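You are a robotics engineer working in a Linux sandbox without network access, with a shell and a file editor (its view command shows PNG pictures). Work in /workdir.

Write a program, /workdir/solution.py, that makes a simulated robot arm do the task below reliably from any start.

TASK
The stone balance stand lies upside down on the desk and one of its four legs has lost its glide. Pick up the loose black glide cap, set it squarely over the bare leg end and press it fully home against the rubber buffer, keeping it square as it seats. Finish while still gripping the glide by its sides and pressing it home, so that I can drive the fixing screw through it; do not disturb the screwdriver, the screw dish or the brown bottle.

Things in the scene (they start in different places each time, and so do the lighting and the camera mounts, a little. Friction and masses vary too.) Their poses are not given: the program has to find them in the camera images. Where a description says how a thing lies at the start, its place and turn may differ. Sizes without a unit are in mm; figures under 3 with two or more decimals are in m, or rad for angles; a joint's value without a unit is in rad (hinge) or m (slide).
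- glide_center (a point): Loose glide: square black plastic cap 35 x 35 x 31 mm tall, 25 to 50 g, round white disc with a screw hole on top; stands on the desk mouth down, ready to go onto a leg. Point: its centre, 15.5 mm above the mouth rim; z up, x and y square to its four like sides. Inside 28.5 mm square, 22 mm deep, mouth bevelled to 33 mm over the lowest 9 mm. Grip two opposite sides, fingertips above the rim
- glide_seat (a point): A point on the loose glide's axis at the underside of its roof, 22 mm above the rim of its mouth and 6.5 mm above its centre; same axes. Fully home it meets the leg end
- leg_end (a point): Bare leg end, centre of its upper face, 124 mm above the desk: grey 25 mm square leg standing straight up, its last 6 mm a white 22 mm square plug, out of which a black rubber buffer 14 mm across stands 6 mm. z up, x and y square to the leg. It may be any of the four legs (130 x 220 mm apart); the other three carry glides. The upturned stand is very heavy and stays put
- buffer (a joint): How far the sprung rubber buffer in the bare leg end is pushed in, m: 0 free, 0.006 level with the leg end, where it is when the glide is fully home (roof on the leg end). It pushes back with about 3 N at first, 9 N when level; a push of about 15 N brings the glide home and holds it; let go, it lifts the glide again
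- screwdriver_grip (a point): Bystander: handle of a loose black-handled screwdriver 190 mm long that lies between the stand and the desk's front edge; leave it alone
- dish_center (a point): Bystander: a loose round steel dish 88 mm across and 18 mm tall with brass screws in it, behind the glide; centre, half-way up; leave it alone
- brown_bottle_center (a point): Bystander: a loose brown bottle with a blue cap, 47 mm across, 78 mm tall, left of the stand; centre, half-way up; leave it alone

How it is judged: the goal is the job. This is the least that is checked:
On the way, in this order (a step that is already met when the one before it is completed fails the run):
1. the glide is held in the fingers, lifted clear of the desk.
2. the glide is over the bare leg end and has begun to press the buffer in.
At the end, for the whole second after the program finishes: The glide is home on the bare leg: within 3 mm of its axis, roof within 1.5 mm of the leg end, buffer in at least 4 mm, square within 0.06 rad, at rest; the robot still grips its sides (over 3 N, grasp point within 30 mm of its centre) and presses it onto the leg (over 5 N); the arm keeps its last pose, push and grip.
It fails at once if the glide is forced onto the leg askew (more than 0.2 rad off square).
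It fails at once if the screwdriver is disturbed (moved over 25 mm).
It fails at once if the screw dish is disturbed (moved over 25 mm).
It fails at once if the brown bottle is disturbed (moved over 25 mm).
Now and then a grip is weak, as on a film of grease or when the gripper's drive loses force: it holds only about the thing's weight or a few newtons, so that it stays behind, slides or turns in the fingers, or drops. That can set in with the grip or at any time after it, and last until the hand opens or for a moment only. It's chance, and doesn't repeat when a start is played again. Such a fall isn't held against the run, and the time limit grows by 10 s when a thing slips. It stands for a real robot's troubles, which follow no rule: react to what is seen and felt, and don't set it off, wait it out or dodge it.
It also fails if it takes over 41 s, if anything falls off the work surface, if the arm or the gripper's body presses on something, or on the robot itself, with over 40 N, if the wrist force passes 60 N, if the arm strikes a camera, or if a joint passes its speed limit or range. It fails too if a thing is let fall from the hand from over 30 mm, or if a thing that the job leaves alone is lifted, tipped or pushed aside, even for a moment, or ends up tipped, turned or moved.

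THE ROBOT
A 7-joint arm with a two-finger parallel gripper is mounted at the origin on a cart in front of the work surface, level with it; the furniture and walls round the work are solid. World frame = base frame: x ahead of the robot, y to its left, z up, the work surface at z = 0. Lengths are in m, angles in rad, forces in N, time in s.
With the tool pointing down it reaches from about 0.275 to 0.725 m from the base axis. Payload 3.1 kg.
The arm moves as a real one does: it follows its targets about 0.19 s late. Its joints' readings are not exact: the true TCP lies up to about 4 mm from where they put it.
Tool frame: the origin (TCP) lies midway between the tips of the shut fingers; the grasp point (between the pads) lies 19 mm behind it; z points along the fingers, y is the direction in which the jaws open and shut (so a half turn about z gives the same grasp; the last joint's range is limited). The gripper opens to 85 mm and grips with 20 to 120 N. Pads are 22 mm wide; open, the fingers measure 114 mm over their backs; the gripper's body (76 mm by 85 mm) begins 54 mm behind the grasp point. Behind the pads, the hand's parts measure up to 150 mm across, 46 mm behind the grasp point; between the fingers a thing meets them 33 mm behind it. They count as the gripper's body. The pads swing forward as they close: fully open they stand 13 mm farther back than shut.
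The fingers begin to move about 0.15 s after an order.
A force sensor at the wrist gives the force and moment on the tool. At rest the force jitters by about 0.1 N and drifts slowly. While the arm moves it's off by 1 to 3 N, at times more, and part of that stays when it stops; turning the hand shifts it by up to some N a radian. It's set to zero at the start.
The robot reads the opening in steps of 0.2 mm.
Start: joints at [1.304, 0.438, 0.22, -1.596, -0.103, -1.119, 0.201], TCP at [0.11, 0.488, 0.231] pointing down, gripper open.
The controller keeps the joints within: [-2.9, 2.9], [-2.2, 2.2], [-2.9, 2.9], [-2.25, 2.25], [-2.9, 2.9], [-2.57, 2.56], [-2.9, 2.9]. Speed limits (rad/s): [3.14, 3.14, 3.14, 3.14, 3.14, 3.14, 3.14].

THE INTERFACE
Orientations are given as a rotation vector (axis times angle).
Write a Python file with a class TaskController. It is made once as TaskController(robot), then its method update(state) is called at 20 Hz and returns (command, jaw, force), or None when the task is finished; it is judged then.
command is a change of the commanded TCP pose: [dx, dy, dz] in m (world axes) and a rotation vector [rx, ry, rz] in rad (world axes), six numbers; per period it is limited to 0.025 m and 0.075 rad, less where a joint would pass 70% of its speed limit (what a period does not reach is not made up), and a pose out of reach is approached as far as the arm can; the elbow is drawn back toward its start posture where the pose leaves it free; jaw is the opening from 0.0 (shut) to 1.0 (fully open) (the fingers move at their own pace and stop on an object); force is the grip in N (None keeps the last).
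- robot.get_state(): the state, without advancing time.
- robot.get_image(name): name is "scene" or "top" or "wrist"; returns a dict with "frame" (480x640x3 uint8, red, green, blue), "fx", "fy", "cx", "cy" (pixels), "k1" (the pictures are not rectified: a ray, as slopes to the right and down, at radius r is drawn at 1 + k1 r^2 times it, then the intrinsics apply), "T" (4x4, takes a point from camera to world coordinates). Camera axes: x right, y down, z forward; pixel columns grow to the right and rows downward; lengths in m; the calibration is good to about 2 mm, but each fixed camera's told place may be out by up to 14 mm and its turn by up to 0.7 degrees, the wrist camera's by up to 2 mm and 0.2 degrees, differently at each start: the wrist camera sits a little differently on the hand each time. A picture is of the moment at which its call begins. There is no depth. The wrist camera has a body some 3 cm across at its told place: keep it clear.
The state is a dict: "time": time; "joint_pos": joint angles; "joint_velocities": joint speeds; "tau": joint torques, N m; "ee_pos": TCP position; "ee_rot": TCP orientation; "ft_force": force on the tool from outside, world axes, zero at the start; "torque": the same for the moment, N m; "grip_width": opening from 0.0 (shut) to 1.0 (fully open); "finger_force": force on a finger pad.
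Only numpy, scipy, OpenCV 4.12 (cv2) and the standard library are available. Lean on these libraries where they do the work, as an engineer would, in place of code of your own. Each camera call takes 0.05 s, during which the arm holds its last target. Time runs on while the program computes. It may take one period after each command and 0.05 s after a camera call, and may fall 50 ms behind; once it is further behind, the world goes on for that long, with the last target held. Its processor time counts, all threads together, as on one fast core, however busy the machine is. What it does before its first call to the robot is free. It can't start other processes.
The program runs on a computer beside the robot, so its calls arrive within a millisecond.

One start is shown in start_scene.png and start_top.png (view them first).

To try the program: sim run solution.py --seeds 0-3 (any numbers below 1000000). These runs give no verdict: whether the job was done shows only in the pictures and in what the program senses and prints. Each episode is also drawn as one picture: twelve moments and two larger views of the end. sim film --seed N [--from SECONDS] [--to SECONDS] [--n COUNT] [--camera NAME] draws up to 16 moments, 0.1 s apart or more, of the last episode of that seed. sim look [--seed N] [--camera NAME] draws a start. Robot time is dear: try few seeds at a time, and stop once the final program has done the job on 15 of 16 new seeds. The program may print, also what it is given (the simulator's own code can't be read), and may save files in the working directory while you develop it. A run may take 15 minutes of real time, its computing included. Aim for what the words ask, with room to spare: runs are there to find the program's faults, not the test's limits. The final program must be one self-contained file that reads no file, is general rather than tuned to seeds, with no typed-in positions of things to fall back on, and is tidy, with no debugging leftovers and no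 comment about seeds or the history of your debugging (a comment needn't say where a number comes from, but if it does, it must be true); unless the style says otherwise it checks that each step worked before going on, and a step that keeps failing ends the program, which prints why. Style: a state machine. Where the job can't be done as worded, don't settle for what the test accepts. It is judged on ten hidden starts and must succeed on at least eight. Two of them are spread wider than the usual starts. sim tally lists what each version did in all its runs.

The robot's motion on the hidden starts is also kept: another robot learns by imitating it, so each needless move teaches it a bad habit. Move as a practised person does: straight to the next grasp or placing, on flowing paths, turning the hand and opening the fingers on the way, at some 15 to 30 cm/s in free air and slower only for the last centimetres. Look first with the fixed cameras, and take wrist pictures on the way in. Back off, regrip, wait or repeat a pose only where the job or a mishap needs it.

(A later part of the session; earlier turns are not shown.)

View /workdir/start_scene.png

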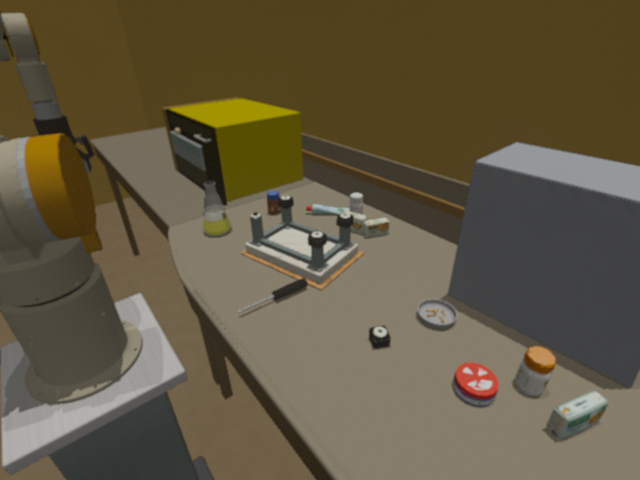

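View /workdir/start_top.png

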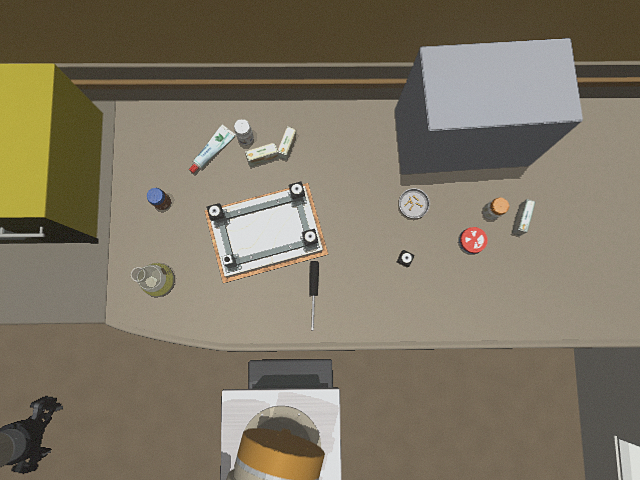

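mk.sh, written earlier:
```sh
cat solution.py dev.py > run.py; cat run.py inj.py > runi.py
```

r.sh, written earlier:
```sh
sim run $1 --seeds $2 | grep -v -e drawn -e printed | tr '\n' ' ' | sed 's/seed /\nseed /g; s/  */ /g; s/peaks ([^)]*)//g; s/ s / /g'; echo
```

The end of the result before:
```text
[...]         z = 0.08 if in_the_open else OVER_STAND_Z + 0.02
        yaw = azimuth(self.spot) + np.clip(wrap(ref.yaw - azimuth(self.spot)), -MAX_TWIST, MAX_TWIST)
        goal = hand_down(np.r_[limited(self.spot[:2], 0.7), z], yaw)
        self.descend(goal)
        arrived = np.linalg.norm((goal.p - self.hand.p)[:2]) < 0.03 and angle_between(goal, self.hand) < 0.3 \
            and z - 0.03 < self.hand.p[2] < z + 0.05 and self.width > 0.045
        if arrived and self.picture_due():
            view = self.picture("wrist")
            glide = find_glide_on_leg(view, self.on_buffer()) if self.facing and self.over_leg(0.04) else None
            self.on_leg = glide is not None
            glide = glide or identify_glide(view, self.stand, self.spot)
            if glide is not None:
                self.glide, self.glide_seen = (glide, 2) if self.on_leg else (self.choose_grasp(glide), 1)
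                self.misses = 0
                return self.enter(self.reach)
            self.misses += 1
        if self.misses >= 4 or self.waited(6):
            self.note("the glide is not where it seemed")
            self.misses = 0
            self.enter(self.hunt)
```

```bash
cd /workdir && cat solution.py | sed -n 1,520p
```

```bash
cd /workdir && sed -n '521,1100p' solution.py; cat r.sh mk.sh
```

```text
"""Put the loose glide on the bare leg of the upturned stand and hold it pressed home.

The top camera finds the stand and the glide.  On the way in, the wrist camera refines
them by fitting their edges, and it watches how the glide sits in the fingers.  The last
millimetres onto the leg are done by feel.
"""
import itertools
from collections import Counter, deque, namedtuple

import cv2
import numpy as np
from scipy.optimize import least_squares
from scipy.spatial.transform import Rotation as Rot

# Parts (m).  A glide's frame is at its centre, the stand's on the bare leg end.
GLIDE_HALF = 0.0174
GLIDE_RIM, GLIDE_SEAT, GLIDE_SHOULDER, GLIDE_TOP = -0.0155, 0.0065, 0.011, 0.0155
DISC_RADIUS, DISC_Z, COUNTERSINK_RADIUS, SEAM_Z = 0.01415, 0.0134, 0.0052, 0.0055
LEG_HEIGHT, LEG_SPACING = 0.124, (0.130, 0.220)
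BUFFER_TRAVEL, SLAB_HEIGHT = 0.006, 0.033
PLUG_HALF, BUFFER_RADIUS, BUFFER_SHOULDER = 0.01085, 0.00675, 0.0052     # as seen: their edges are rounded

UP = np.array([0.0, 0.0, 1.0])
QUARTER = np.pi / 2
FIXED = 1e-4                                # the doubt of a coordinate that a fit is to leave alone


# ---------------------------------------------------------------- geometry

class Pose(namedtuple("Pose", "p R")):
    """A rigid transform: position and rotation matrix."""

    def apply(self, points):
        return points @ self.R.T + self.p

    def inv(self):
        return Pose(-self.p @ self.R, self.R.T)

    def __matmul__(self, other):
        return Pose(self.apply(other.p), self.R @ other.R)

    def nudged(self, step):
        """This pose moved (first three) and turned (last three) in its own axes."""
        return self @ Pose(step[:3], turn(step[3:]))

    @property
    def yaw(self):
        return azimuth(self.R[:, 0])


def turn(rotvec):
    return cv2.Rodrigues(np.asarray(rotvec, float))[0]


def rotvec_of(matrix):
    return Rot.from_matrix(matrix).as_rotvec()


def angle_between(a, b):
    return np.linalg.norm(rotvec_of(a.R @ b.R.T))


def upright(point, yaw):
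    return Pose(np.asarray(point, float), turn(UP * yaw))


def azimuth(vector):
    return np.arctan2(vector[1], vector[0])


def wrap(angle, period=2 * np.pi):
    return (angle + period / 2) % period - period / 2


def limited(vector, length):
    return vector * min(1.0, length / (np.linalg.norm(vector) + 1e-12))


# ---------------------------------------------------------------- edge models
# A model maps the camera's place, in the part's frame, to the edges seen from there:
# rows of [point, tangent], the tangent running anticlockwise round the darker side.

def circle_edge(radius, z, count, dark_inside):
    angle = np.arange(count) * 2 * np.pi / count
    radial = np.c_[np.cos(angle), np.sin(angle), np.zeros(count)]
    return np.c_[radius * radial + z * UP, np.cross(UP, radial) * (1 if dark_inside else -1)]


def box_edges(half, bottom, top):
    """A box's edges for each ordered pair of adjoining faces, and the planes of its faces."""
    centre, size = UP * (bottom + top) / 2, np.array([half, half, (top - bottom) / 2])
    normals = np.vstack([np.eye(3), -np.eye(3)])
    edges = {}
    for i, j in itertools.permutations(range(6), 2):
        tangent = np.cross(normals[i], normals[j])
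        if tangent.any():
            along = np.linspace(-0.72, 0.72, 7)[:, None] * tangent
            edges[i, j] = np.c_[centre + (normals[i] + normals[j] + along) * size, np.tile(tangent, (7, 1))]
    return edges, normals, normals @ centre + abs(normals) @ size


CAP_EDGES, CAP_NORMALS, CAP_OFFSETS = box_edges(GLIDE_HALF, GLIDE_RIM, GLIDE_SHOULDER)
DISC_EDGES = np.vstack([circle_edge(DISC_RADIUS, DISC_Z, 28, False),
                        circle_edge(COUNTERSINK_RADIUS, GLIDE_TOP, 12, True)])
PLUG_EDGES = np.vstack([edge for (i, _), edge in box_edges(PLUG_HALF, -0.006, 0.0)[0].items()
                        if i == 2]) * [1, 1, 1, -1, -1, -1]


def glide_model(eye):
    facing = CAP_NORMALS @ eye > CAP_OFFSETS
    edges = np.vstack([edge for (i, j), edge in CAP_EDGES.items() if facing[i] and not facing[j]])
    if eye[2] > 0.5 * np.linalg.norm(eye):
        return np.vstack([edges, DISC_EDGES])
    behind_disc = facing[2] & (edges[:, 2] > GLIDE_SHOULDER - 1e-6) & (edges[:, :2] @ eye[:2] < 0)
    return edges[~behind_disc]


def held_glide_model(eye):
    """The glide without the edges that lie against the pads (its y axis joins the pads)."""
    edges = glide_model(eye)
    return edges[abs(edges[:, 1]) < GLIDE_HALF - 0.001]


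def leg_model(eye):
    buffer = circle_edge(BUFFER_RADIUS, 0.0, 24, True)
    buffer[buffer[:, :2] @ eye[:2] < 0, 2] = BUFFER_SHOULDER
    return np.vstack([buffer, PLUG_EDGES])


# ---------------------------------------------------------------- vision

Fit = namedtuple("Fit", "pose support")     # support: share of the edges found in place


class View:
    """One picture with its calibration."""

    def __init__(self, image):
        self.rgb = image["frame"]
        self.grey = cv2.cvtColor(self.rgb, cv2.COLOR_RGB2GRAY).astype(np.float32)
        self.focal = np.array([image["fx"], image["fy"]])
        self.centre = np.array([image["cx"], image["cy"]])
        self.k1 = image["k1"]
        T = np.asarray(image["T"])
        self.pose = Pose(T[:3, 3], T[:3, :3])

    def project(self, points):
        local = (points - self.pose.p) @ self.pose.R
        slope = local[..., :2] / local[..., 2:]
        return slope * (1 + self.k1 * (slope ** 2).sum(-1, keepdims=True)) * self.focal + self.centre

    def shows(self, points, margin):
        pixel = self.project(points)
        return ((pixel > margin) & (pixel < np.array(self.grey.shape[::-1]) - margin)).all(-1)

    @staticmethod
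    def sample(image, pixels):
        return cv2.remap(image, np.asarray(pixels, np.float32), None, cv2.INTER_LINEAR,
                         borderMode=cv2.BORDER_REPLICATE)

    def find(self, template, centre, half_size, step, count):
        """Best matches, as (score, point), of a template on the level plane through centre.

        template(x, y) is the brightness at offsets from the middle of the feature.
        """
        size = int(2 * half_size / step)
        to_plane = np.c_[[step, 0, 0], [0, step, 0], centre - [half_size, half_size, 0]]
        to_camera = self.pose.R.T @ (to_plane - np.outer(self.pose.p, UP))
        intrinsics = np.array([[self.focal[0], 0, self.centre[0]], [0, self.focal[1], self.centre[1]], UP])
        pixels, _ = cv2.initUndistortRectifyMap(intrinsics, np.array([self.k1, 0, 0, 0]), np.linalg.inv(to_camera),
                                                np.eye(3), (size, size), cv2.CV_32FC2)
        picture = np.log(self.sample(self.grey, pixels) + 30)
        pattern = template(step)
        score = cv2.matchTemplate(picture, pattern, cv2.TM_CCOEFF_NORMED)
        peaks = np.argwhere(score == cv2.dilate(score, np.ones(pattern.shape, np.uint8)))
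        peaks = peaks[np.argsort(-score[tuple(peaks.T)])[:count]]
        return [(score[tuple(peak)], to_plane @ np.r_[peak[::-1] + len(pattern) // 2, 1]) for peak in peaks]

    def seek_edges(self, pose, edges, reach):
        """Search across the projected edges; returns pixels found, normals, offsets, contrasts."""
        pixel = self.project(pose.apply(edges[:, :3]))
        tangent = self.project(pose.apply(edges[:, :3] + 1e-4 * edges[:, 3:])) - pixel
        normal = tangent[:, ::-1] * [-1, 1] / np.linalg.norm(tangent, axis=1, keepdims=True)
        across = np.arange(-reach - 2, reach + 2.1, 0.5)
        profile = self.sample(self.grey, pixel[:, None] + normal[:, None] * across[:, None])
        rise = (profile[:, 4:] - profile[:, :-4]).clip(1e-3)
        contrast = (rise / (profile[:, 4:] + 15))[:, 2:-2]
        best = (contrast * (1 - 0.3 * (across[4:-4] / reach) ** 2)).argmax(1)
        rows, window = np.arange(len(edges)), best[:, None] + np.arange(5)
        offset = np.average(across[2:-2][window], weights=rise[rows[:, None], window], axis=1)
        return pixel + normal * offset[:, None], normal, offset, contrast[rows, best]

    def fit(self, model, pose, sigma, reaches=(6, 3, 2), visible=None):
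        """Refine a pose on the picture's edges; sigma is its doubt along and about its own axes."""
        sigma = np.asarray(sigma)
        edges = model(pose.inv().apply(self.pose.p))
        points = pose.apply(edges[:, :3])
        keep = self.shows(points, 6)
        if visible is not None:
            keep &= visible(points)
        if keep.sum() < 20:
            return Fit(pose, 0.0)
        edges, x = edges[keep], np.zeros(6)
        for reach in reaches:
            found, normal, _, contrast = self.seek_edges(pose.nudged(x * sigma), edges, reach)
            weight = (contrast > 0.1) / (0.25 * reach)

            def misfit(x):
                pixel = self.project(pose.nudged(x * sigma).apply(edges[:, :3]))
                error = ((pixel - found) * normal).sum(1) * weight
                return np.r_[error / (1 + error ** 2) ** 0.375, x]

            x = least_squares(misfit, x, method="lm", ftol=1e-3, xtol=1e-3, x_scale=1.0).x
        pose = pose.nudged(x * sigma)
        _, _, offset, contrast = self.seek_edges(pose, edges, 2)
        return Fit(pose, np.mean((abs(offset) < 0.8) & (contrast > 0.1)))

    def best_yaw(self, point):
        """The turn of an upright glide at which its outline has the most contrast."""
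        def contrast(yaw):
            pose = upright(point, yaw)
            _, _, offset, strength = self.seek_edges(pose, glide_model(pose.inv().apply(self.pose.p)), 2)
            return np.mean(strength / (1 + offset ** 2))
        return max(np.arange(12) * QUARTER / 12, key=contrast)


def template(half_size, brightness):
    """Makes a function that draws brightness(x, y) at a given size of pixel."""
    def draw(step):
        size = 2 * int(round(half_size / step - 0.5)) + 1
        axis = (np.arange(4 * size) - (4 * size - 1) / 2) * step / 4
        fine = brightness(*np.meshgrid(axis, axis)).astype(np.float32)
        return cv2.resize(fine, (size, size), interpolation=cv2.INTER_AREA)
    return draw


DISC = template(0.017, lambda x, y: np.interp(
    np.hypot(x, y), [0.0025, 0.003, 0.005, 0.0055, 0.0138, 0.0143], [0.1, 0.6, 0.6, 1, 1, 0.1]))
BUFFER = template(0.011, lambda x, y: np.hypot(x, y) > BUFFER_RADIUS)
DARK_LUMP = template(0.032, lambda x, y: np.interp(np.hypot(x, y), [0.016, 0.024], [0, 1]))
MOUTH = template(0.026, lambda x, y: np.interp(np.hypot(x, y), [0.011, 0.015, 0.019, 0.023], [0.7, 0, 0, 1]))


class Stand:
    """The pose of the bare leg end, and the other three leg ends in its frame."""

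    def __init__(self, pose, others):
        self.pose, self.others = pose, others
        self.ends = np.vstack([others, np.zeros(3)])

    def model(self, eye):
        edges = [leg_model(eye)]
        for leg in self.others:
            edges.append(DISC_EDGES[::2] + np.r_[leg - GLIDE_SEAT * UP, 0, 0, 0])
        return np.vstack(edges)

    def distance(self, point):
        """Level distance of a point from the rectangle of the legs."""
        local = self.pose.inv().apply(point)[:2]
        return np.linalg.norm(local - local.clip(self.ends.min(0)[:2], self.ends.max(0)[:2]))

    def leg_gap(self, points):
        """The least distance from some points to the legs, each taken as wide as a glide all the way down."""
        offset = self.pose.inv().apply(points)[:, None] - self.ends
        offset[..., :2] = abs(offset[..., :2])
        return np.linalg.norm((offset - [GLIDE_HALF, GLIDE_HALF, GLIDE_TOP - GLIDE_SEAT]).clip(0), axis=-1).min()

    def on_rails(self, points):
        """For each point, whether it is over one of the rails that join the legs."""
        local = self.pose.inv().apply(points)[:, :2] - self.ends.mean(0)[:2]
        return abs((abs(local) - np.array(LEG_SPACING) / 2).max(1)) < 0.01


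WORK_CENTRE, WORK_HALF = np.array([0.5, -0.08, 0.0]), 0.5       # the part of the desk searched


def find_stand(view):
    """Three discs on the corners of the legs' rectangle, and the buffer on the fourth."""
    z = LEG_HEIGHT + GLIDE_TOP - GLIDE_SEAT
    discs = view.find(DISC, WORK_CENTRE + z * UP, WORK_HALF, 0.0025, 10)
    best, best_score = None, 0.0
    for (s0, corner), (s1, short), (s2, long) in itertools.permutations(discs, 3):
        a, b = short - corner, long - corner
        if abs(np.hypot([a[0], b[0]], [a[1], b[1]]) - LEG_SPACING).max() > 0.012:
            continue
        side = np.sign(np.cross(a, b)[2])
        yaw = azimuth(a + side * np.cross(b, UP))
        legs = np.array([[-1, -side, 0], [0, -side, 0], [-1, 0, 0]]) * np.r_[LEG_SPACING, 0]
        ends = np.array([corner, short, long]) - legs @ turn(UP * yaw).T
        if np.ptp(ends, axis=0).max() > 0.012:
            continue
        end = np.r_[ends.mean(0)[:2], LEG_HEIGHT]
        match = view.find(BUFFER, end + 0.003 * UP, 0.018, 0.002, 1)[0][0]
        if match > 0.5 and s0 + s1 + s2 + match > best_score:
            best, best_score = Stand(upright(end, yaw), legs), s0 + s1 + s2 + match
    if best is not None:
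        best.pose = view.fit(best.model, best.pose, [0.005, 0.005, FIXED, FIXED, FIXED, 0.03], (2,)).pose
    return best


def clear_of_legs(view, stand, point):
    """Whether a point of the picture is none of the four leg ends."""
    size = 0.03 * view.focal[0] / (view.pose.p[2] - LEG_HEIGHT)
    ends = view.project(stand.pose.apply(stand.ends))
    return np.linalg.norm(ends - view.project(point), axis=1).min() > size


def fit_resting(view, glide, reaches=(6, 3, 2)):
    """Fit a glide that rests on something level."""
    vertical = abs(glide.R[2])
    return view.fit(glide_model, glide, np.r_[0.005 - 0.003 * vertical, FIXED + 0.2 * vertical], reaches)


def find_glide(view, stand, centre, half_size, step, floor=0.0):
    """The loose glide, if it stands upright near centre: a white disc on a dark square body."""
    for score, point in view.find(DISC, np.r_[centre[:2], floor + GLIDE_TOP - GLIDE_RIM], half_size, step, 8):
        if score > 0.6 and clear_of_legs(view, stand, point):
            point = point - GLIDE_TOP * UP
            far = np.linalg.norm(point - view.pose.p) > 0.8
            fit = fit_resting(view, upright(point, view.best_yaw(point)), (2,) if far else (6, 3, 2))
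            if fit.support > 0.74:
                return fit.pose
    return None


def find_glide_on_leg(view, expected):
    """Where to grip a glide that has fallen onto the bare leg, perhaps askew; None if there is none."""
    score, point = view.find(DISC, expected.p + GLIDE_TOP * UP, 0.045, 0.001, 1)[0]
    if score < 0.6:
        return None
    guesses = [Pose(point, expected.R @ turn([x, y, 0])) @ upright(-GLIDE_TOP * UP, 0.0)
               for x, y in ((0, 0), (0.3, 0), (-0.3, 0), (0, 0.3), (0, -0.3))]
    fit = max((view.fit(glide_model, guess, [0.005, 0.005, 0.005, 0.2, 0.2, 0.2], (8, 4, 2)) for guess in guesses),
              key=lambda entry: entry.support)
    return Pose(fit.pose.p, expected.R) if fit.support > 0.6 else None


def identify_glide(view, stand, spot):
    """The pose of a glide near spot, whichever face it has fallen on, or None."""
    floor = SLAB_HEIGHT if stand.distance(spot) < 0.005 else 0.0
    standing = find_glide(view, stand, spot, 0.08, 0.001, floor)
    if standing is not None:
        return standing
    lumps = [match for pattern in (DARK_LUMP, MOUTH)
             for match in view.find(pattern, np.r_[spot[:2], floor + GLIDE_HALF], 0.075, 0.002, 3)]
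    lumps = [point for score, point in sorted(lumps, key=lambda match: -match[0])
             if score > 0.45 and clear_of_legs(view, stand, point)]
    if not lumps:
        return None
    on_side, on_top = turn([0, QUARTER, 0]), turn([0, np.pi, 0])
    guesses = [upright(lumps[0], yaw) @ Pose(np.zeros(3), lie)
               for lie, span in ((on_side, 6), (on_top, 3)) for yaw in np.arange(span) * np.pi / 6]
    rough = sorted((fit_resting(view, guess, (8, 4)) for guess in guesses), key=lambda fit: -fit.support)
    fit = max((fit_resting(view, fit.pose) for fit in rough[:3]), key=lambda fit: fit.support)
    if fit.support < 0.66:
        return None
    if fit.pose.R[2, 2] < -0.5:
        return fit.pose

    def disc_end_brightness(pose):
        """On the upper face, the pale seam and the rim of the disc mark the closed end."""
        marks = np.array([[[x, y, z] for y in np.linspace(-0.005, 0.005, 5)]
                          for x, z in ((-GLIDE_HALF, SEAM_Z - 0.0005), (-GLIDE_HALF, SEAM_Z + 0.0005), (-0.013, DISC_Z))])
        return np.log(view.sample(view.grey, view.project(pose.apply(marks))) + 5).mean()

    end_for_end = fit.pose @ Pose(UP * (GLIDE_RIM + GLIDE_SHOULDER), turn([np.pi, 0, 0]))
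    return max(fit.pose, end_for_end, key=disc_end_brightness)


class Desk:
    """What the top camera saw at the start: where the desk is bare."""

    def __init__(self, view, glide):
        self.view, self.glide = view, glide.p
        self.error = np.zeros(3)            # where this camera puts things, less where they are
        colour = np.log(cv2.blur(view.rgb, (3, 3)).astype(np.float32) + 8)
        angle, radius = np.meshgrid(np.arange(24) * np.pi / 12, [0.04, 0.06, 0.09])
        around = glide.p + np.stack([radius * np.cos(angle), radius * np.sin(angle), 0 * angle], -1)
        change = colour - np.median(view.sample(colour, view.project(around)), axis=(0, 1))
        tint, light = abs(change[..., 0] - change[..., 2]), change[..., 1]
        self.things = ((tint > 0.09) | (light < -1.0)).astype(np.float32)       # shadows are neither
        cv2.circle(self.things, view.project(glide.p).round().astype(int).tolist(), 11, 0.0, -1)
        self.large = cv2.morphologyEx(self.things, cv2.MORPH_OPEN, np.ones((45, 45), np.uint8))

    def taken(self, points, large_only=False):
        """For each point, 1 if something was seen there."""
        pixels = self.view.project(points + self.error)[None]
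        return self.view.sample(self.large if large_only else self.things, pixels)[0]

    def newcomers(self, view, stand):
        """Places where a later picture has something like the glide, the likeliest first."""
        patch = np.stack(np.meshgrid(*[np.linspace(-0.018, 0.018, 9)] * 2, [0.0]), -1)[:, :, 0]
        found = []
        for pattern, least in ((DISC, 0.72), (DARK_LUMP, 0.55), (MOUTH, 0.5)):
            for score, point in view.find(pattern, WORK_CENTRE + 0.03 * UP, WORK_HALF, 0.0025, 14):
                now, then = (v.sample(v.grey, v.project(point + patch)) + 10 for v in (view, self.view))
                new = np.percentile(now / then, 20) < 0.62 or np.linalg.norm((point - self.glide)[:2]) < 0.03
                if score > least and new and clear_of_legs(view, stand, point):
                    found.append((score - least, point - self.error))
        if view.find(DISC, stand.pose.p + self.error + 0.012 * UP, 0.035, 0.0025, 1)[0][0] > 0.65:
            found.append((0.2, stand.pose.p))
        return [point for _, point in sorted(found, key=lambda entry: -entry[0])]


# ---------------------------------------------------------------- motion

PERIOD = 0.05
MAX_STEP, MAX_TURN = 0.0245, 0.074          # just inside what one command may ask
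ARM_DELAY, ARM_EASE = 0.108, 0.053          # the arm's response: a delay and two equal lags
INNER_REACH = 0.33
MAX_TWIST = 2.7                             # of the hand's x axis from the radial, for the last joint's range
HAND_DOWN = np.diag([1.0, -1.0, -1.0])      # tool axes of a hand that points down at yaw 0


def hand_down(point, yaw):
    return upright(point, yaw) @ Pose(np.zeros(3), HAND_DOWN)


def twist_of(hand):
    return wrap(hand.yaw - azimuth(hand.p))


def steer(velocity, gap, speed, accel, dt):
    """The next velocity on the way to closing a gap, within a speed and an acceleration."""
    distance, ease = np.linalg.norm(gap), 0.06 * accel
    wanted = min(speed, np.sqrt(1.4 * accel * distance + ease ** 2) - ease)
    return velocity + limited(gap * wanted / (distance + 1e-12) - velocity, accel * dt)


def round_the_base(here, gap):
    """Bend a level move that would pass too close to the robot's base."""
    radius = np.linalg.norm(here)
    keep_out = min(INNER_REACH, radius, np.linalg.norm(here + gap))
    bearing = wrap(azimuth(gap) - azimuth(-here))
    tangent = np.arcsin(keep_out / radius)
    if abs(bearing) >= tangent or gap @ gap <= radius ** 2 - keep_out ** 2:
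        return gap
    return turn(UP * (np.copysign(tangent, bearing) - bearing))[:2, :2] @ gap


class Arm:
    """Leads a smooth reference pose toward a goal and turns it into commands."""

    def __init__(self, time, hand):
        self.time, self.ref, self.sent = time, hand, hand
        self.velocity, self.spin = np.zeros(3), np.zeros(3)
        self.trim = np.zeros(6)             # how far the hand settles from where it is sent
        self.recent = deque(maxlen=12)

    def learn_trim(self, time, hand):
        """Compare the hand with where the commands so far should have brought it by now."""
        pending = np.zeros(6)
        for sent_at, command in self.recent:
            age = max(0.0, time - sent_at - ARM_DELAY) / ARM_EASE
            pending += command * (1 + age) * np.exp(-age)
        error = np.r_[hand.p - self.sent.p, rotvec_of(hand.R @ self.sent.R.T)] + pending
        rate = 0.3 / (1 + (pending / np.repeat([0.012, 0.03], 3)) ** 2)
        self.trim += rate * (error - self.trim)

    def move(self, time, goal, speed=0.27, climb=0.22):
        dt = np.clip(time - self.time, PERIOD, 2 * PERIOD) / 5
        yaw = twist_of(goal) - twist_of(self.ref) + azimuth(goal.p) - azimuth(self.ref.p)
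        if abs(yaw) > 2.5:                  # a long turn must go the way the last joint allows
            goal = Pose(goal.p, turn(UP * (np.copysign(2.5, yaw) - yaw)) @ goal.R)
        for _ in range(5):
            gap = goal.p - self.ref.p
            level = round_the_base(self.ref.p[:2], gap[:2])
            self.velocity[:2] = steer(self.velocity[:2], level, speed, 0.7, dt)
            self.velocity[2:] = steer(self.velocity[2:], gap[2:], climb, 0.9, dt)
            self.spin = steer(self.spin, rotvec_of(goal.R @ self.ref.R.T), 1.1, 3.0, dt)
            self.ref = Pose(self.ref.p + self.velocity * dt, turn(self.spin * dt) @ self.ref.R)

    def halt_at(self, pose):
        self.ref, self.velocity, self.spin = pose, np.zeros(3), np.zeros(3)

    def command(self, time):
        step = limited(self.ref.p - self.trim[:3] - self.sent.p, MAX_STEP)
        twist = limited(rotvec_of(turn(-self.trim[3:]) @ self.ref.R @ self.sent.R.T), MAX_TURN)
        self.time, self.sent = time, Pose(self.sent.p + step, turn(twist) @ self.sent.R)
        self.recent.append((time, np.r_[step, twist]))
        return np.r_[step, twist]


# ---------------------------------------------------------------- the task

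JAW_SPAN, JAW_OPEN = 0.085, 0.055
GRIP_FORCE, WEAK_GRIP = 70.0, 20.0
STOP_FORCE = 12.0                           # more than the buffer can push back with
PUSH_BAND = (16.0, 32.0)
TIP_DEPTH = 0.0075                          # of the fingertips below the glide's centre
CRUISE_Z = 0.207                            # from here the leg end shows past the held glide
OVER_STAND_Z = 0.17
RIGHTING_TILT = 1.1
MAX_TRIES = 6

# Points on the outside of the open hand, in the tool frame: fingers; knuckles, body and camera.
FINGER_POINTS = np.array([[x, side * y, 0.0] for x in (-0.013, 0, 0.013)
                          for y in (0.034, 0.042, 0.05) for side in (-1, 1)])
BULKY_POINTS = np.array([[x * front, y * side, z] for front in (-1, 1) for side in (-1, 1) for x, y, z in
                         ((0.014, 0.05, -0.03), (0.019, 0.07, -0.06), (0.019, 0.045, -0.06), (0.038, 0.025, -0.073))]
                        + [[0.08, -0.012, -0.12], [0.11, -0.012, -0.12]])
GLIDE_CORNERS = np.array(list(itertools.product(*[(-GLIDE_HALF, GLIDE_HALF)] * 2, (GLIDE_RIM, GLIDE_TOP))))


def grasp_of(glide):
    """The hand that grips a resting glide from above, across its y axis."""
    return hand_down(glide.p - TIP_DEPTH * UP, azimuth(glide.R[:, 1]) - QUARTER)


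class GiveUp(Exception):
    """The job cannot go on; the message says why."""


class TaskController:
    """survey -> reach -> grip -> carry -> insert -> press; the other states mend mishaps."""

    def __init__(self, robot):
        cv2.setNumThreads(1)
        cv2.matchTemplate(np.ones((400, 400), np.float32), DISC(0.0025), cv2.TM_CCOEFF_NORMED)     # its first call is slow
        self.robot = robot
```

```text
        self.arm = self.stand = self.desk = None
        self.state, self.entered, self.last_picture = self.survey, 0.0, 0.0
        self.tries = Counter()
        self.jaw = JAW_SPAN
        self.force_zero = np.zeros(3)
        self.glide = self.origin = None     # the resting glide, its y axis the one to grip across; where it was taken
        self.held = self.gripped = None     # the glide in the tool frame: now, and when last sure of the grip
        self.facing = None                  # the glide, when home, in the leg end's frame
        self.glide_seen = self.leg_seen = self.held_missed = 0
        self.on_leg = self.aloft = False
        self.yielded = np.zeros(3)          # how far the hand has given way to the bevel
        self.pushes, self.eased = deque(maxlen=7), 0.0
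        self.rest = self.spot = None        # the hand's pose to set the glide down; where to look for it
        self.lost_at, self.spots_tried, self.misses = None, [], 0

    def update(self, state):
        self.time = state["time"]
        self.hand = Pose(np.array(state["ee_pos"]), turn(state["ee_rot"]))
        self.force = np.array(state["ft_force"]) - self.force_zero
        self.width, self.squeeze = state["grip_width"] * JAW_SPAN, state["finger_force"]
        self.elbow_drift = abs(state["joint_velocities"][2])
        self.arm = self.arm or Arm(self.time, self.hand)
        touching = self.state == self.press or self.state == self.insert and self.height() < 0.01
        if not touching and np.linalg.norm(self.force) < 6:
            self.arm.learn_trim(self.time, self.hand)
        try:
            self.state()
        except GiveUp as reason:
            self.say(f"stopped: {reason}")
            return None
        if self.state is None:
            return None
        return self.arm.command(self.time), self.jaw / JAW_SPAN, GRIP_FORCE

    # ------------------------------------------------------------ helpers

    def say(self, text):
        print(f"{self.time:5.2f} s  {text}")

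    def enter(self, state):
        self.state, self.entered = state, self.time
        self.say(state.__name__)

    def note(self, trouble):
        self.tries[trouble] += 1
        if self.tries[trouble] >= MAX_TRIES:
            raise GiveUp(f"{trouble}, {MAX_TRIES} times")
        self.say(trouble)

    def waited(self, seconds):
        return self.time - self.entered > seconds

    def picture_due(self, interval=0.13):
        return self.time - self.last_picture > interval

    def picture(self, camera):
        view = View(self.robot.get_image(camera))
        self.time = self.last_picture = self.time + PERIOD
        return view

    def holding(self):
        return abs(self.width - 2 * GLIDE_HALF) < 0.004

    def slid(self):
        """How far the glide has slid (m) and turned (rad) in the fingers."""
        return np.linalg.norm(self.held.p - self.gripped.p), angle_between(self.held, self.gripped)

    def home(self):
        """The hand's pose with the glide home on the leg; a tilt within the noise is left alone."""
        tilt = rotvec_of(HAND_DOWN @ self.held.R)[1]
        held = Pose(self.held.p, HAND_DOWN @ turn([0, tilt if abs(tilt) > 0.025 else 0, 0]))
        return self.stand.pose @ self.facing @ held.inv()

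    def height(self):
        return self.hand.p[2] - self.home().p[2]

    def skew(self):
        return angle_between(self.hand @ self.held, self.stand.pose @ self.facing)

    def on_buffer(self):
        """The pose of a glide that sits loose on the leg."""
        return Pose(BUFFER_TRAVEL * UP, np.eye(3)) @ self.stand.pose @ self.facing

    def choose_grasp(self, glide):
        """Turn the glide's frame to the pair of sides that leaves the hand the most room."""
        near = np.linalg.norm(glide.p - self.hand.p) < 0.2

        def cost(pose):
            hand = grasp_of(pose)
            fingers, bulk = hand.apply(FINGER_POINTS), hand.apply(BULKY_POINTS)
            beside_stand = np.array([self.stand.distance(point) > 0.06 for point in bulk])
            blocked = self.stand.on_rails(fingers) if self.stand.distance(pose.p) < 0.005 else self.desk.taken(fingers)
            turning = abs(wrap(hand.yaw - self.hand.yaw) if near else twist_of(hand) - 0.9)
            return (15 * blocked.mean() + 2 * (self.desk.taken(bulk, large_only=True) * beside_stand).max()
                    + 200 * max(0.0, 0.02 - self.stand.leg_gap(bulk))
                    + turning - 3 * pose.R[:, 2] @ hand.R[:, 0]         # a lying glide's disc toward the camera
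                    + 100 * (abs(twist_of(hand)) > MAX_TWIST))

        options = [glide @ upright(np.zeros(3), k * QUARTER) for k in range(4)]
        best = min((pose for pose in options if abs(pose.R[2, 1]) < 0.5), key=cost)
        if self.stand.leg_gap(grasp_of(best).apply(BULKY_POINTS)) < 0.002 or np.linalg.norm(best.p[:2]) > 0.76:
            raise GiveUp("the glide lies where the hand cannot take it")
        return best

    def choose_facing(self):
        """The quarter turn on the leg that is nearest to the hand's, within the last joint's range."""
        def cost(yaw):
            hand = self.stand.pose @ upright(np.zeros(3), yaw)
            return abs(wrap(hand.yaw - self.hand.yaw)) + 100 * (abs(twist_of(hand)) > MAX_TWIST)
        return upright(-GLIDE_SEAT * UP, min(np.arange(4) * QUARTER, key=cost))

    def choose_righting(self):
        """The hand's pose that puts a fallen glide on bare desk, turned to topple one face nearer upright.

        The hand leans to the side, as leaning toward the base would fold the elbow past its range.
        If the disc faces away from the camera it is only turned about, to be gripped the other way.
        """
        tilt, twists = (RIGHTING_TILT, (1.2, 1.4)) if self.held.R[0, 2] > -0.5 else (0.0, (1.8,))
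        room = np.array([[x, y, 0.0] for x in np.arange(-0.15, 0.07, 0.02) for y in np.arange(-0.08, 0.09, 0.02)])
        forearm = np.array([[x, 0.0, 0.0] for x in (0.0, -0.15, -0.3)])

        def cost(place):
            gap = min(self.stand.distance(point) for point in place.apply(forearm))
            return (20 * self.desk.taken(place.apply(room)).mean() + 100 * max(0.0, 0.15 - gap)
                    + np.linalg.norm(place.p - self.hand.p))

        place = min((upright(turn(UP * angle)[:, 0] * radius, angle + twist) for twist in twists
                     for angle in np.arange(-0.9, 0.0, 0.06) for radius in (0.52, 0.56, 0.6)), key=cost)
        return self.touching_down(place @ Pose(np.zeros(3), turn([0, -tilt, 0]) @ HAND_DOWN), 0.0)

    def touching_down(self, hand, floor):
        """That pose of the hand, at the height where the held glide meets a floor."""
        return Pose(hand.p + UP * (floor - (hand @ self.held).apply(GLIDE_CORNERS)[:, 2].min()), hand.R)

    def descend(self, goal, hover=0.0):
        """Head for a pose in a funnel that narrows toward it, keeping above the stand and the clutter."""
        ref = self.arm.ref
        miss = np.linalg.norm((goal.p - ref.p)[:2]) + 0.03 * angle_between(goal, ref)
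        stand_gap = self.stand.distance(ref.p)
        funnel = goal.p[2] + max(hover, np.interp(miss, [0.003, 0.008, 0.06, 0.25], [0.0, 0.04, 0.09, 0.21]))
        over_stand = min(np.interp(stand_gap, [0.08, 0.12], [OVER_STAND_Z + 0.02, 0.0]),
                         np.interp(miss, [0.004, 0.03], [0.0, 0.2]))
        z = min(max(funnel, over_stand), CRUISE_Z + 0.02)
        if miss > 0.01 and ref.p[2] < min(z - 0.01, OVER_STAND_Z - 0.02 if stand_gap < 0.1 else 0.05):
            goal = Pose(np.r_[ref.p[:2], goal.p[2]], ref.R)             # too low to move across yet
        climb = np.interp(ref.p[2] - goal.p[2], [0.01, 0.05], [0.08, 0.22]) if z < ref.p[2] else 0.22
        if stand_gap < 0.06 and z < ref.p[2] < 0.15:                    # among the legs
            climb = 0.05
        self.arm.move(self.time, Pose(np.r_[goal.p[:2], z], goal.R), climb=climb)

    # ------------------------------------------------------------ wrist pictures

    def look_at_glide(self, view):
        if self.glide_seen:
            fit = fit_resting(view, self.glide)
            if fit.support > 0.7:
                self.glide, self.glide_seen = fit.pose, self.glide_seen + 1
                return
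        found = find_glide(view, self.stand, self.glide.p, 0.06, 0.001)
        if found is not None and self.glide.R[2, 2] > 0.5:
            if self.origin is None:
                self.desk.error = (self.desk.glide - found.p) * [1, 1, 0]
            self.glide = upright(found.p, self.glide.yaw + wrap(found.yaw - self.glide.yaw, QUARTER))
            self.glide_seen = 1

    def look_at_held(self, view):
        """Follow the glide in the fingers, where it can slide, and turn about the jaw axis."""
        sigma = [0.003, 0.002, 0.003, 0.002, 0.08, 0.01]
        guess = self.hand @ self.held
        fit = view.fit(held_glide_model, guess, sigma)
        for slide, tilt in ((-0.005, 0), (0.005, 0), (0, 0.2), (0, -0.2)):
            if fit.support < 0.8:
                other = view.fit(held_glide_model, guess.nudged(np.array([0, 0, slide, 0, tilt, 0])), sigma, (8, 3))
                fit = max(fit, other, key=lambda entry: entry.support)
        self.held_missed = 0 if fit.support > 0.6 else self.held_missed + 1
        if not self.held_missed:
            self.held = self.hand.inv() @ fit.pose

    def look_at_leg(self, view):
        tool = self.hand.inv()
        eye, rim = tool.apply(view.pose.p), self.held.apply(np.array([GLIDE_HALF + 0.001, 0, GLIDE_RIM]))

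        def visible(points):
            """Not behind the held glide or the fingers."""
            ray = tool.apply(points) - eye
            passes = eye + ray * (rim[2] - eye[2]) / ray[:, 2:]
            return passes[:, 0] > np.interp(abs(passes[:, 1]), [0.035, 0.06], [rim[0], -0.005])

        known = guess = self.stand.pose
        if not (view.shows(guess.p, 50) and visible(guess.p[None])[0]):
            return
        if not self.leg_seen:
            matches = view.find(BUFFER, guess.p + 0.003 * UP, 0.055, 0.001, 4)
            matches = [point - 0.003 * UP for _, point in matches if visible(point[None])[0]]
            if not matches:
                return
            guess = Pose(matches[0], guess.R)
        others = guess.apply(self.stand.others)
        if (view.shows(others, 30) & visible(others)).any():
            sigma = [0.005, 0.005, 0.003, FIXED, FIXED, 0.03]
        else:
            sigma = [0.005, 0.005, FIXED, FIXED, FIXED, 0.005]          # the leg end alone tells its depth poorly
        fit = view.fit(self.stand.model, guess, sigma, visible=visible)
        if fit.support > 0.6:
            agrees = self.leg_seen and np.linalg.norm(fit.pose.p - known.p) < 0.004
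            self.stand.pose = upright((fit.pose.p + known.p) / 2 if agrees else fit.pose.p, fit.pose.yaw)
            self.leg_seen = 2 if agrees or fit.support > 0.85 else 1
        elif self.leg_seen == 1:
            self.leg_seen = 0

    # ------------------------------------------------------------ states of the job

    def survey(self):
        view = self.picture("top")
        self.stand = find_stand(view)
        glide = self.stand and find_glide(view, self.stand, WORK_CENTRE, WORK_HALF, 0.0025)
        if glide is None:
            return self.note("the top camera does not show the stand and the glide")
        self.desk = Desk(view, glide)
        self.glide = self.choose_grasp(glide)
        self.enter(self.reach)

    def reach(self):
        """Sweep over the stand and down round the glide, sighting it on the way in."""
        away = np.linalg.norm((self.glide.p - self.hand.p)[:2])
        if away < 0.16 and not self.on_leg and self.hand.p[2] > self.glide.p[2] + 0.02 and self.picture_due():
            self.look_at_glide(self.picture("wrist"))
        if away < 0.35:
            self.jaw = JAW_OPEN
        grasp = grasp_of(self.glide)
        self.descend(grasp, hover=0.0 if self.glide_seen >= 2 else 0.07)
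        gap = self.hand.p - grasp.p
        if np.linalg.norm(self.force) > 12:
            self.lose("the hand met something on the way to the glide", self.glide.p)
        elif np.linalg.norm(gap[:2]) < 0.003 and gap[2] < 0.005:
            self.enter(self.grip)
        elif self.waited(8):
            self.lose("the hand did not get to the glide", self.glide.p)

    def grip(self):
        """Close; the hand eases up as the pads arrive, since they swing forward onto the glide."""
        self.jaw = 0.0
        grasp = grasp_of(self.glide)
        self.arm.move(self.time, Pose(grasp.p + 0.003 * UP * self.waited(0.12), grasp.R), climb=0.08)
        if not (self.holding() and self.squeeze > 10 or self.waited(0.8)):
            return
        if not self.holding():
            return self.lose("the fingers missed the glide", self.glide.p)
        self.held = Pose((self.hand.inv() @ self.glide).p * [1, 0, 1], grasp.R.T @ self.glide.R)
        if self.glide.R[2, 2] < 0.5:
            self.rest = self.choose_righting()
            return self.enter(self.set_down)
        self.look_at_held(self.picture("wrist"))
        self.gripped, self.facing = self.held, self.choose_facing()
        if self.on_leg:
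            square = not self.held_missed and self.skew() < 0.08 and self.leg_seen >= 2
            return self.begin_insert() if square else self.back_off("the glide does not sit square")
        if self.origin is None:             # the arm's height error, as seen at the desk, holds at the leg too
            self.stand.pose.p[2] = LEG_HEIGHT + np.clip(self.glide.p[2] + GLIDE_RIM, -0.005, 0.005)
        self.origin, self.aloft = self.glide, False
        self.enter(self.carry)

    def carry(self):
        """Arch up and over to just above the leg end, watching the glide and then the leg."""
        start = grasp_of(self.origin)
        near_start = np.linalg.norm((self.hand.p - start.p)[:2]) < 0.04
        if not self.holding():
            return self.lose("the glide left the fingers", self.hand.p if near_start or self.over_leg(0.004) else None)
        if self.picture_due(0.13 if near_start or self.over_leg(0.1) or self.held_missed else 0.42):
            view = self.picture("wrist")
            self.look_at_held(view)
            if self.hand.p[2] > OVER_STAND_Z:
                self.look_at_leg(view)
        slide, tilt = self.slid()
        weak = self.waited(0.1) and self.squeeze < WEAK_GRIP or slide > 0.003 or tilt > 0.1
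        if weak and near_start or self.held_missed > 2 or slide > 0.012 or tilt > 0.35:
            self.note("the grip gave way")
            self.rest = self.touching_down(start, self.origin.p[2] + GLIDE_RIM)
            return self.enter(self.set_down)

        home, ref = self.home(), self.arm.ref
        lifted = ref.p[2] - start.p[2]
        self.aloft = self.aloft or ref.p[2] > OVER_STAND_Z - 0.02
        leash = min(np.interp(lifted, [0.008, 0.04, 0.12], [0.0, 0.03, 0.1]), max(0.0, self.stand.distance(start.p) - 0.06))
        level = home.p[:2] if self.aloft else start.p[:2] + limited((home.p - start.p)[:2], leash)
        miss = np.linalg.norm((home.p - ref.p)[:2]) + 0.03 * angle_between(home, ref)
        z = CRUISE_Z + max(0.0, self.held.p[2] + TIP_DEPTH)
        if self.leg_seen >= 2:
            z = min(z, home.p[2] + np.interp(miss, [0.002, 0.02], [0.03, 0.1]))
        elif miss < 0.001 and self.over_leg(0.004) and self.hand.p[2] > z - 0.003:
            z += 0.03                       # the leg is still hidden behind the glide
        self.arm.move(self.time, Pose(np.r_[level, z], home.R if leash > 0.02 or self.aloft else ref.R))
        lined_up = miss < 0.0012 and np.linalg.norm((home.p - self.hand.p)[:2]) < 0.003
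        if self.leg_seen >= 2 and lined_up and ref.p[2] < home.p[2] + 0.05:
            self.begin_insert()
        elif self.waited(9):
            raise GiveUp("the wrist camera does not show the bare leg" if self.leg_seen < 2
                         else "the hand does not get over the bare leg")

    def over_leg(self, within):
        return np.linalg.norm((self.hand.p - self.stand.pose.p)[:2]) < within

    def begin_insert(self):
        self.gripped, self.yielded = self.held, np.zeros(3)
        self.enter(self.insert)

    def insert(self):
        """Lower the mouth over the leg end, giving way to the bevel, and push the buffer in."""
        if not self.holding():
            return self.lose("the glide left the fingers", self.hand.p)
        push, sideways = self.force[2], self.force[:2]
        if self.picture_due() and push < 5:
            self.look_at_held(self.picture("wrist"))
        home, ref, height = self.home(), self.arm.ref, self.height()
        if height > 0.027:                  # still in the air
            self.force_zero += 0.4 * self.force
        elif height > 0.006 and np.linalg.norm(sideways) > 3:
            self.yielded[:2] += limited(sideways * 6e-5, 0.0005)

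        askew = self.skew() > 0.12
        if height > 0.01 and (askew or push > STOP_FORCE):
            return self.back_off("the glide does not go on square")
        sinking = self.gripped.p[2] - self.held.p[2] > 0.003 or height < -0.004
        if height < 0.01 and (sinking or askew or self.squeeze < WEAK_GRIP and height < 0.006):
            return self.let_go_on_leg()
        if push > STOP_FORCE:
            # Take back what the arm has yet to follow; more while the elbow drifts, which drives the push up.
            self.eased = np.interp(self.elbow_drift, [0.014, 0.028], [0.0, 0.003])
            self.arm.halt_at(Pose(ref.p + (0.001 + self.eased) * UP, ref.R))
            self.pushes.clear()
            return self.enter(self.press)
        if self.waited(5):
            return self.back_off("the glide met no stop")
        climb = np.interp(ref.p[2] - home.p[2], [0.002, 0.007, 0.028, 0.05], [0.007, 0.035, 0.05, 0.15])
        self.arm.move(self.time, Pose(home.p + self.yielded - 0.012 * UP, home.R), climb=climb)

    def press(self):
        """Rest on the hard stop with the push in its band; finish when feel and sight agree."""
        if not self.holding():
            return self.lose("the glide left the fingers", self.hand.p)
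        if self.squeeze < WEAK_GRIP or self.height() < -0.004:
            return self.let_go_on_leg()
        push = self.force[2]
        # The joints stick for some 3 mm on reversing: give that back promptly as the push peaks, else go gently.
        rise = max(0.0, np.interp(push, [20, 27, 50], [0.0, 0.0026, 0.004]) - self.eased)
        self.eased += rise
        if self.waited(0.15):
            rise += np.clip(4e-5 * (push - np.clip(push, PUSH_BAND[0] + 3, PUSH_BAND[1] - 4)), -2.5e-4, 1.5e-4)
        self.arm.halt_at(Pose(self.arm.ref.p + rise * UP, self.arm.ref.R))

        self.pushes.append((push, self.hand.p[2]))
        pushes, heights = np.array(self.pushes).T
        steady = len(pushes) == self.pushes.maxlen and np.ptp(heights) < 0.0002 \
            and -1.0 < pushes[-2:].mean() - pushes[:2].mean() < 1.5
        if steady and PUSH_BAND[0] < pushes.min() and pushes.max() < PUSH_BAND[1]:
            self.look_at_held(self.picture("wrist"))
            if self.held_missed or self.skew() > 0.045:
                return self.let_go_on_leg()
            if self.height() > 0.004:
                return self.back_off("the glide stopped short of home")
            self.say(f"home: push {push:.1f} N, grip {self.squeeze:.0f} N, {self.skew():.3f} rad off square, "
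                     f"{1e3 * self.height():+.1f} mm from the height seen")
            self.state = None
        elif self.waited(6):
            raise GiveUp("the push does not settle")

    # ------------------------------------------------------------ states for mishaps

    def back_off(self, trouble):
        self.note(trouble)
        self.arm.halt_at(Pose(self.hand.p + 0.003 * UP, self.arm.ref.R))
        self.leg_seen, self.on_leg, self.aloft = 0, False, True
        self.enter(self.lift_off)

    def lift_off(self):
        """Lift straight off the leg to look at it afresh."""
        ref = self.arm.ref
        self.arm.move(self.time, Pose(np.r_[ref.p[:2], CRUISE_Z], ref.R), climb=0.15)
        if ref.p[2] > OVER_STAND_Z:
            self.enter(self.carry)

    def let_go_on_leg(self):
        self.note("the grip gave way on the leg")
        self.arm.halt_at(self.hand)
        self.enter(self.regrip)

    def regrip(self):
        """The leg and its buffer carry the glide: open, and take it afresh."""
        self.jaw = JAW_OPEN
        if self.width > 2 * GLIDE_HALF + 0.006:
            self.glide, self.on_leg = self.on_buffer(), True
            grasp = grasp_of(self.glide)
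            self.arm.move(self.time, grasp, climb=0.08)
            if np.linalg.norm(self.hand.p - grasp.p) < 0.004 and angle_between(self.hand, grasp) < 0.02:
                return self.enter(self.grip)
        if self.waited(3):
            raise GiveUp("the hand cannot take the glide afresh")

    def set_down(self):
        """Put the glide down, because the grip is failing or to turn it over."""
        if not self.holding():
            near = np.linalg.norm((self.hand.p - self.rest.p)[:2]) < 0.05
            return self.lose("the glide left the fingers", self.hand.p if near else None)
        gap = self.hand.p - self.rest.p
        goal = self.rest
        if abs(wrap(goal.yaw - self.arm.ref.yaw)) > 0.5:                # turn first, then lean
            goal = hand_down(goal.p, goal.yaw)
        self.descend(goal, hover=np.interp(angle_between(self.hand, self.rest), [0.05, 0.3], [0.004, 0.05]))
        landed = gap[2] < 0.006 or gap[2] < 0.02 and self.force[2] > 8
        if np.linalg.norm(gap[:2]) < 0.01 and landed and self.arm.velocity[2] <= 0:
            self.arm.halt_at(Pose(np.r_[self.arm.ref.p[:2], self.hand.p[2] - 0.001], self.arm.ref.R))
            self.enter(self.release)
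        elif np.linalg.norm(self.force) > 20 and self.waited(0.6) or self.waited(9):
            raise GiveUp("the glide cannot be put down")

    def release(self):
        self.jaw = JAW_OPEN
        if self.width > 2 * GLIDE_HALF + 0.01:
            self.glide = self.hand @ self.held
            fit = fit_resting(self.picture("wrist"), upright(self.glide.p, self.glide.yaw))
            if self.glide.R[2, 2] > 0.95 and fit.support > 0.7:
                self.glide = fit.pose
                return self.enter(self.reach)
            self.spot, self.lost_at, self.spots_tried = self.glide.p, self.glide.p, []
            self.enter(self.inspect)
        elif self.waited(2):
            raise GiveUp("the fingers do not open")

    def lose(self, trouble, spot):
        """Stop going down, and look for the glide: at spot if there is one, else all over the desk."""
        self.note(trouble)
        if self.arm.ref.p[2] < self.hand.p[2]:
            self.arm.halt_at(Pose(self.hand.p + 0.005 * UP, self.arm.ref.R))
        self.jaw, self.spot, self.on_leg = JAW_OPEN, spot, False
        self.lost_at, self.spots_tried = self.hand.p, []
        self.enter(self.hunt if spot is None else self.inspect)

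    def hunt(self):
        """Find the fallen glide with the top camera, swinging aside if the arm hides it."""
        ref = self.arm.ref
        if self.waited(1.3):
            self.descend(hand_down(turn(UP * 0.9) @ [0.42, 0.0, CRUISE_Z], 0.9))
        else:
            self.arm.move(self.time, Pose(ref.p + 0.1 * self.arm.velocity * [1, 1, 0], ref.R))
        if self.waited(0.9) and self.picture_due(0.35):
            view = self.picture("top")
            wrist, shoulder = self.hand.p + 0.38 * UP, 0.37 * UP
            joints = [self.hand.p, wrist, (wrist + shoulder) / 2 + 0.25 * UP, shoulder]
            arm = view.project(np.vstack([np.linspace(a, b, 8) for a, b in itertools.pairwise(joints)]))
            for spot in self.desk.newcomers(view, self.stand):
                on_arm = np.linalg.norm(arm - view.project(spot + self.desk.error), axis=1).min() < 65
                tried = any(np.linalg.norm((spot - other)[:2]) < 0.03 for other in self.spots_tried)
                if not on_arm and not tried and 0.27 < np.linalg.norm(spot[:2]) < 0.78 \
                        and np.linalg.norm((spot - self.lost_at)[:2]) < 0.4:
                    self.spot = spot
                    self.spots_tried.append(spot)
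                    return self.enter(self.inspect)
        if self.waited(5):
            raise GiveUp("the glide is nowhere to be seen within reach")

    def inspect(self):
        """Bring the wrist camera over the spot and make out how the glide lies."""
        ref = self.arm.ref
        in_the_open = self.stand.distance(self.spot) > 0.1 and not self.spots_tried
        z = 0.08 if in_the_open else OVER_STAND_Z + 0.02
        yaw = azimuth(self.spot) + np.clip(wrap(ref.yaw - azimuth(self.spot)), -MAX_TWIST, MAX_TWIST)
        goal = hand_down(np.r_[limited(self.spot[:2], 0.7), z], yaw)
        self.descend(goal)
        arrived = np.linalg.norm((goal.p - self.hand.p)[:2]) < 0.03 and angle_between(goal, self.hand) < 0.3 \
            and z - 0.03 < self.hand.p[2] < z + 0.05 and self.width > 0.045
        if arrived and self.picture_due():
            view = self.picture("wrist")
            glide = find_glide_on_leg(view, self.on_buffer()) if self.facing and self.over_leg(0.04) else None
            self.on_leg = glide is not None
            glide = glide or identify_glide(view, self.stand, self.spot)
            if glide is not None:
                self.glide, self.glide_seen = (glide, 2) if self.on_leg else (self.choose_grasp(glide), 1)
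                self.misses = 0
                return self.enter(self.reach)
            self.misses += 1
        if self.misses >= 4 or self.waited(6):
            self.note("the glide is not where it seemed")
            self.misses = 0
            self.enter(self.hunt)
sim run $1 --seeds $2 | grep -v -e drawn -e printed | tr '\n' ' ' | sed 's/seed /\nseed /g; s/  */ /g; s/peaks ([^)]*)//g; s/ s / /g'; echo
cat solution.py dev.py > run.py; cat run.py inj.py > runi.py
```

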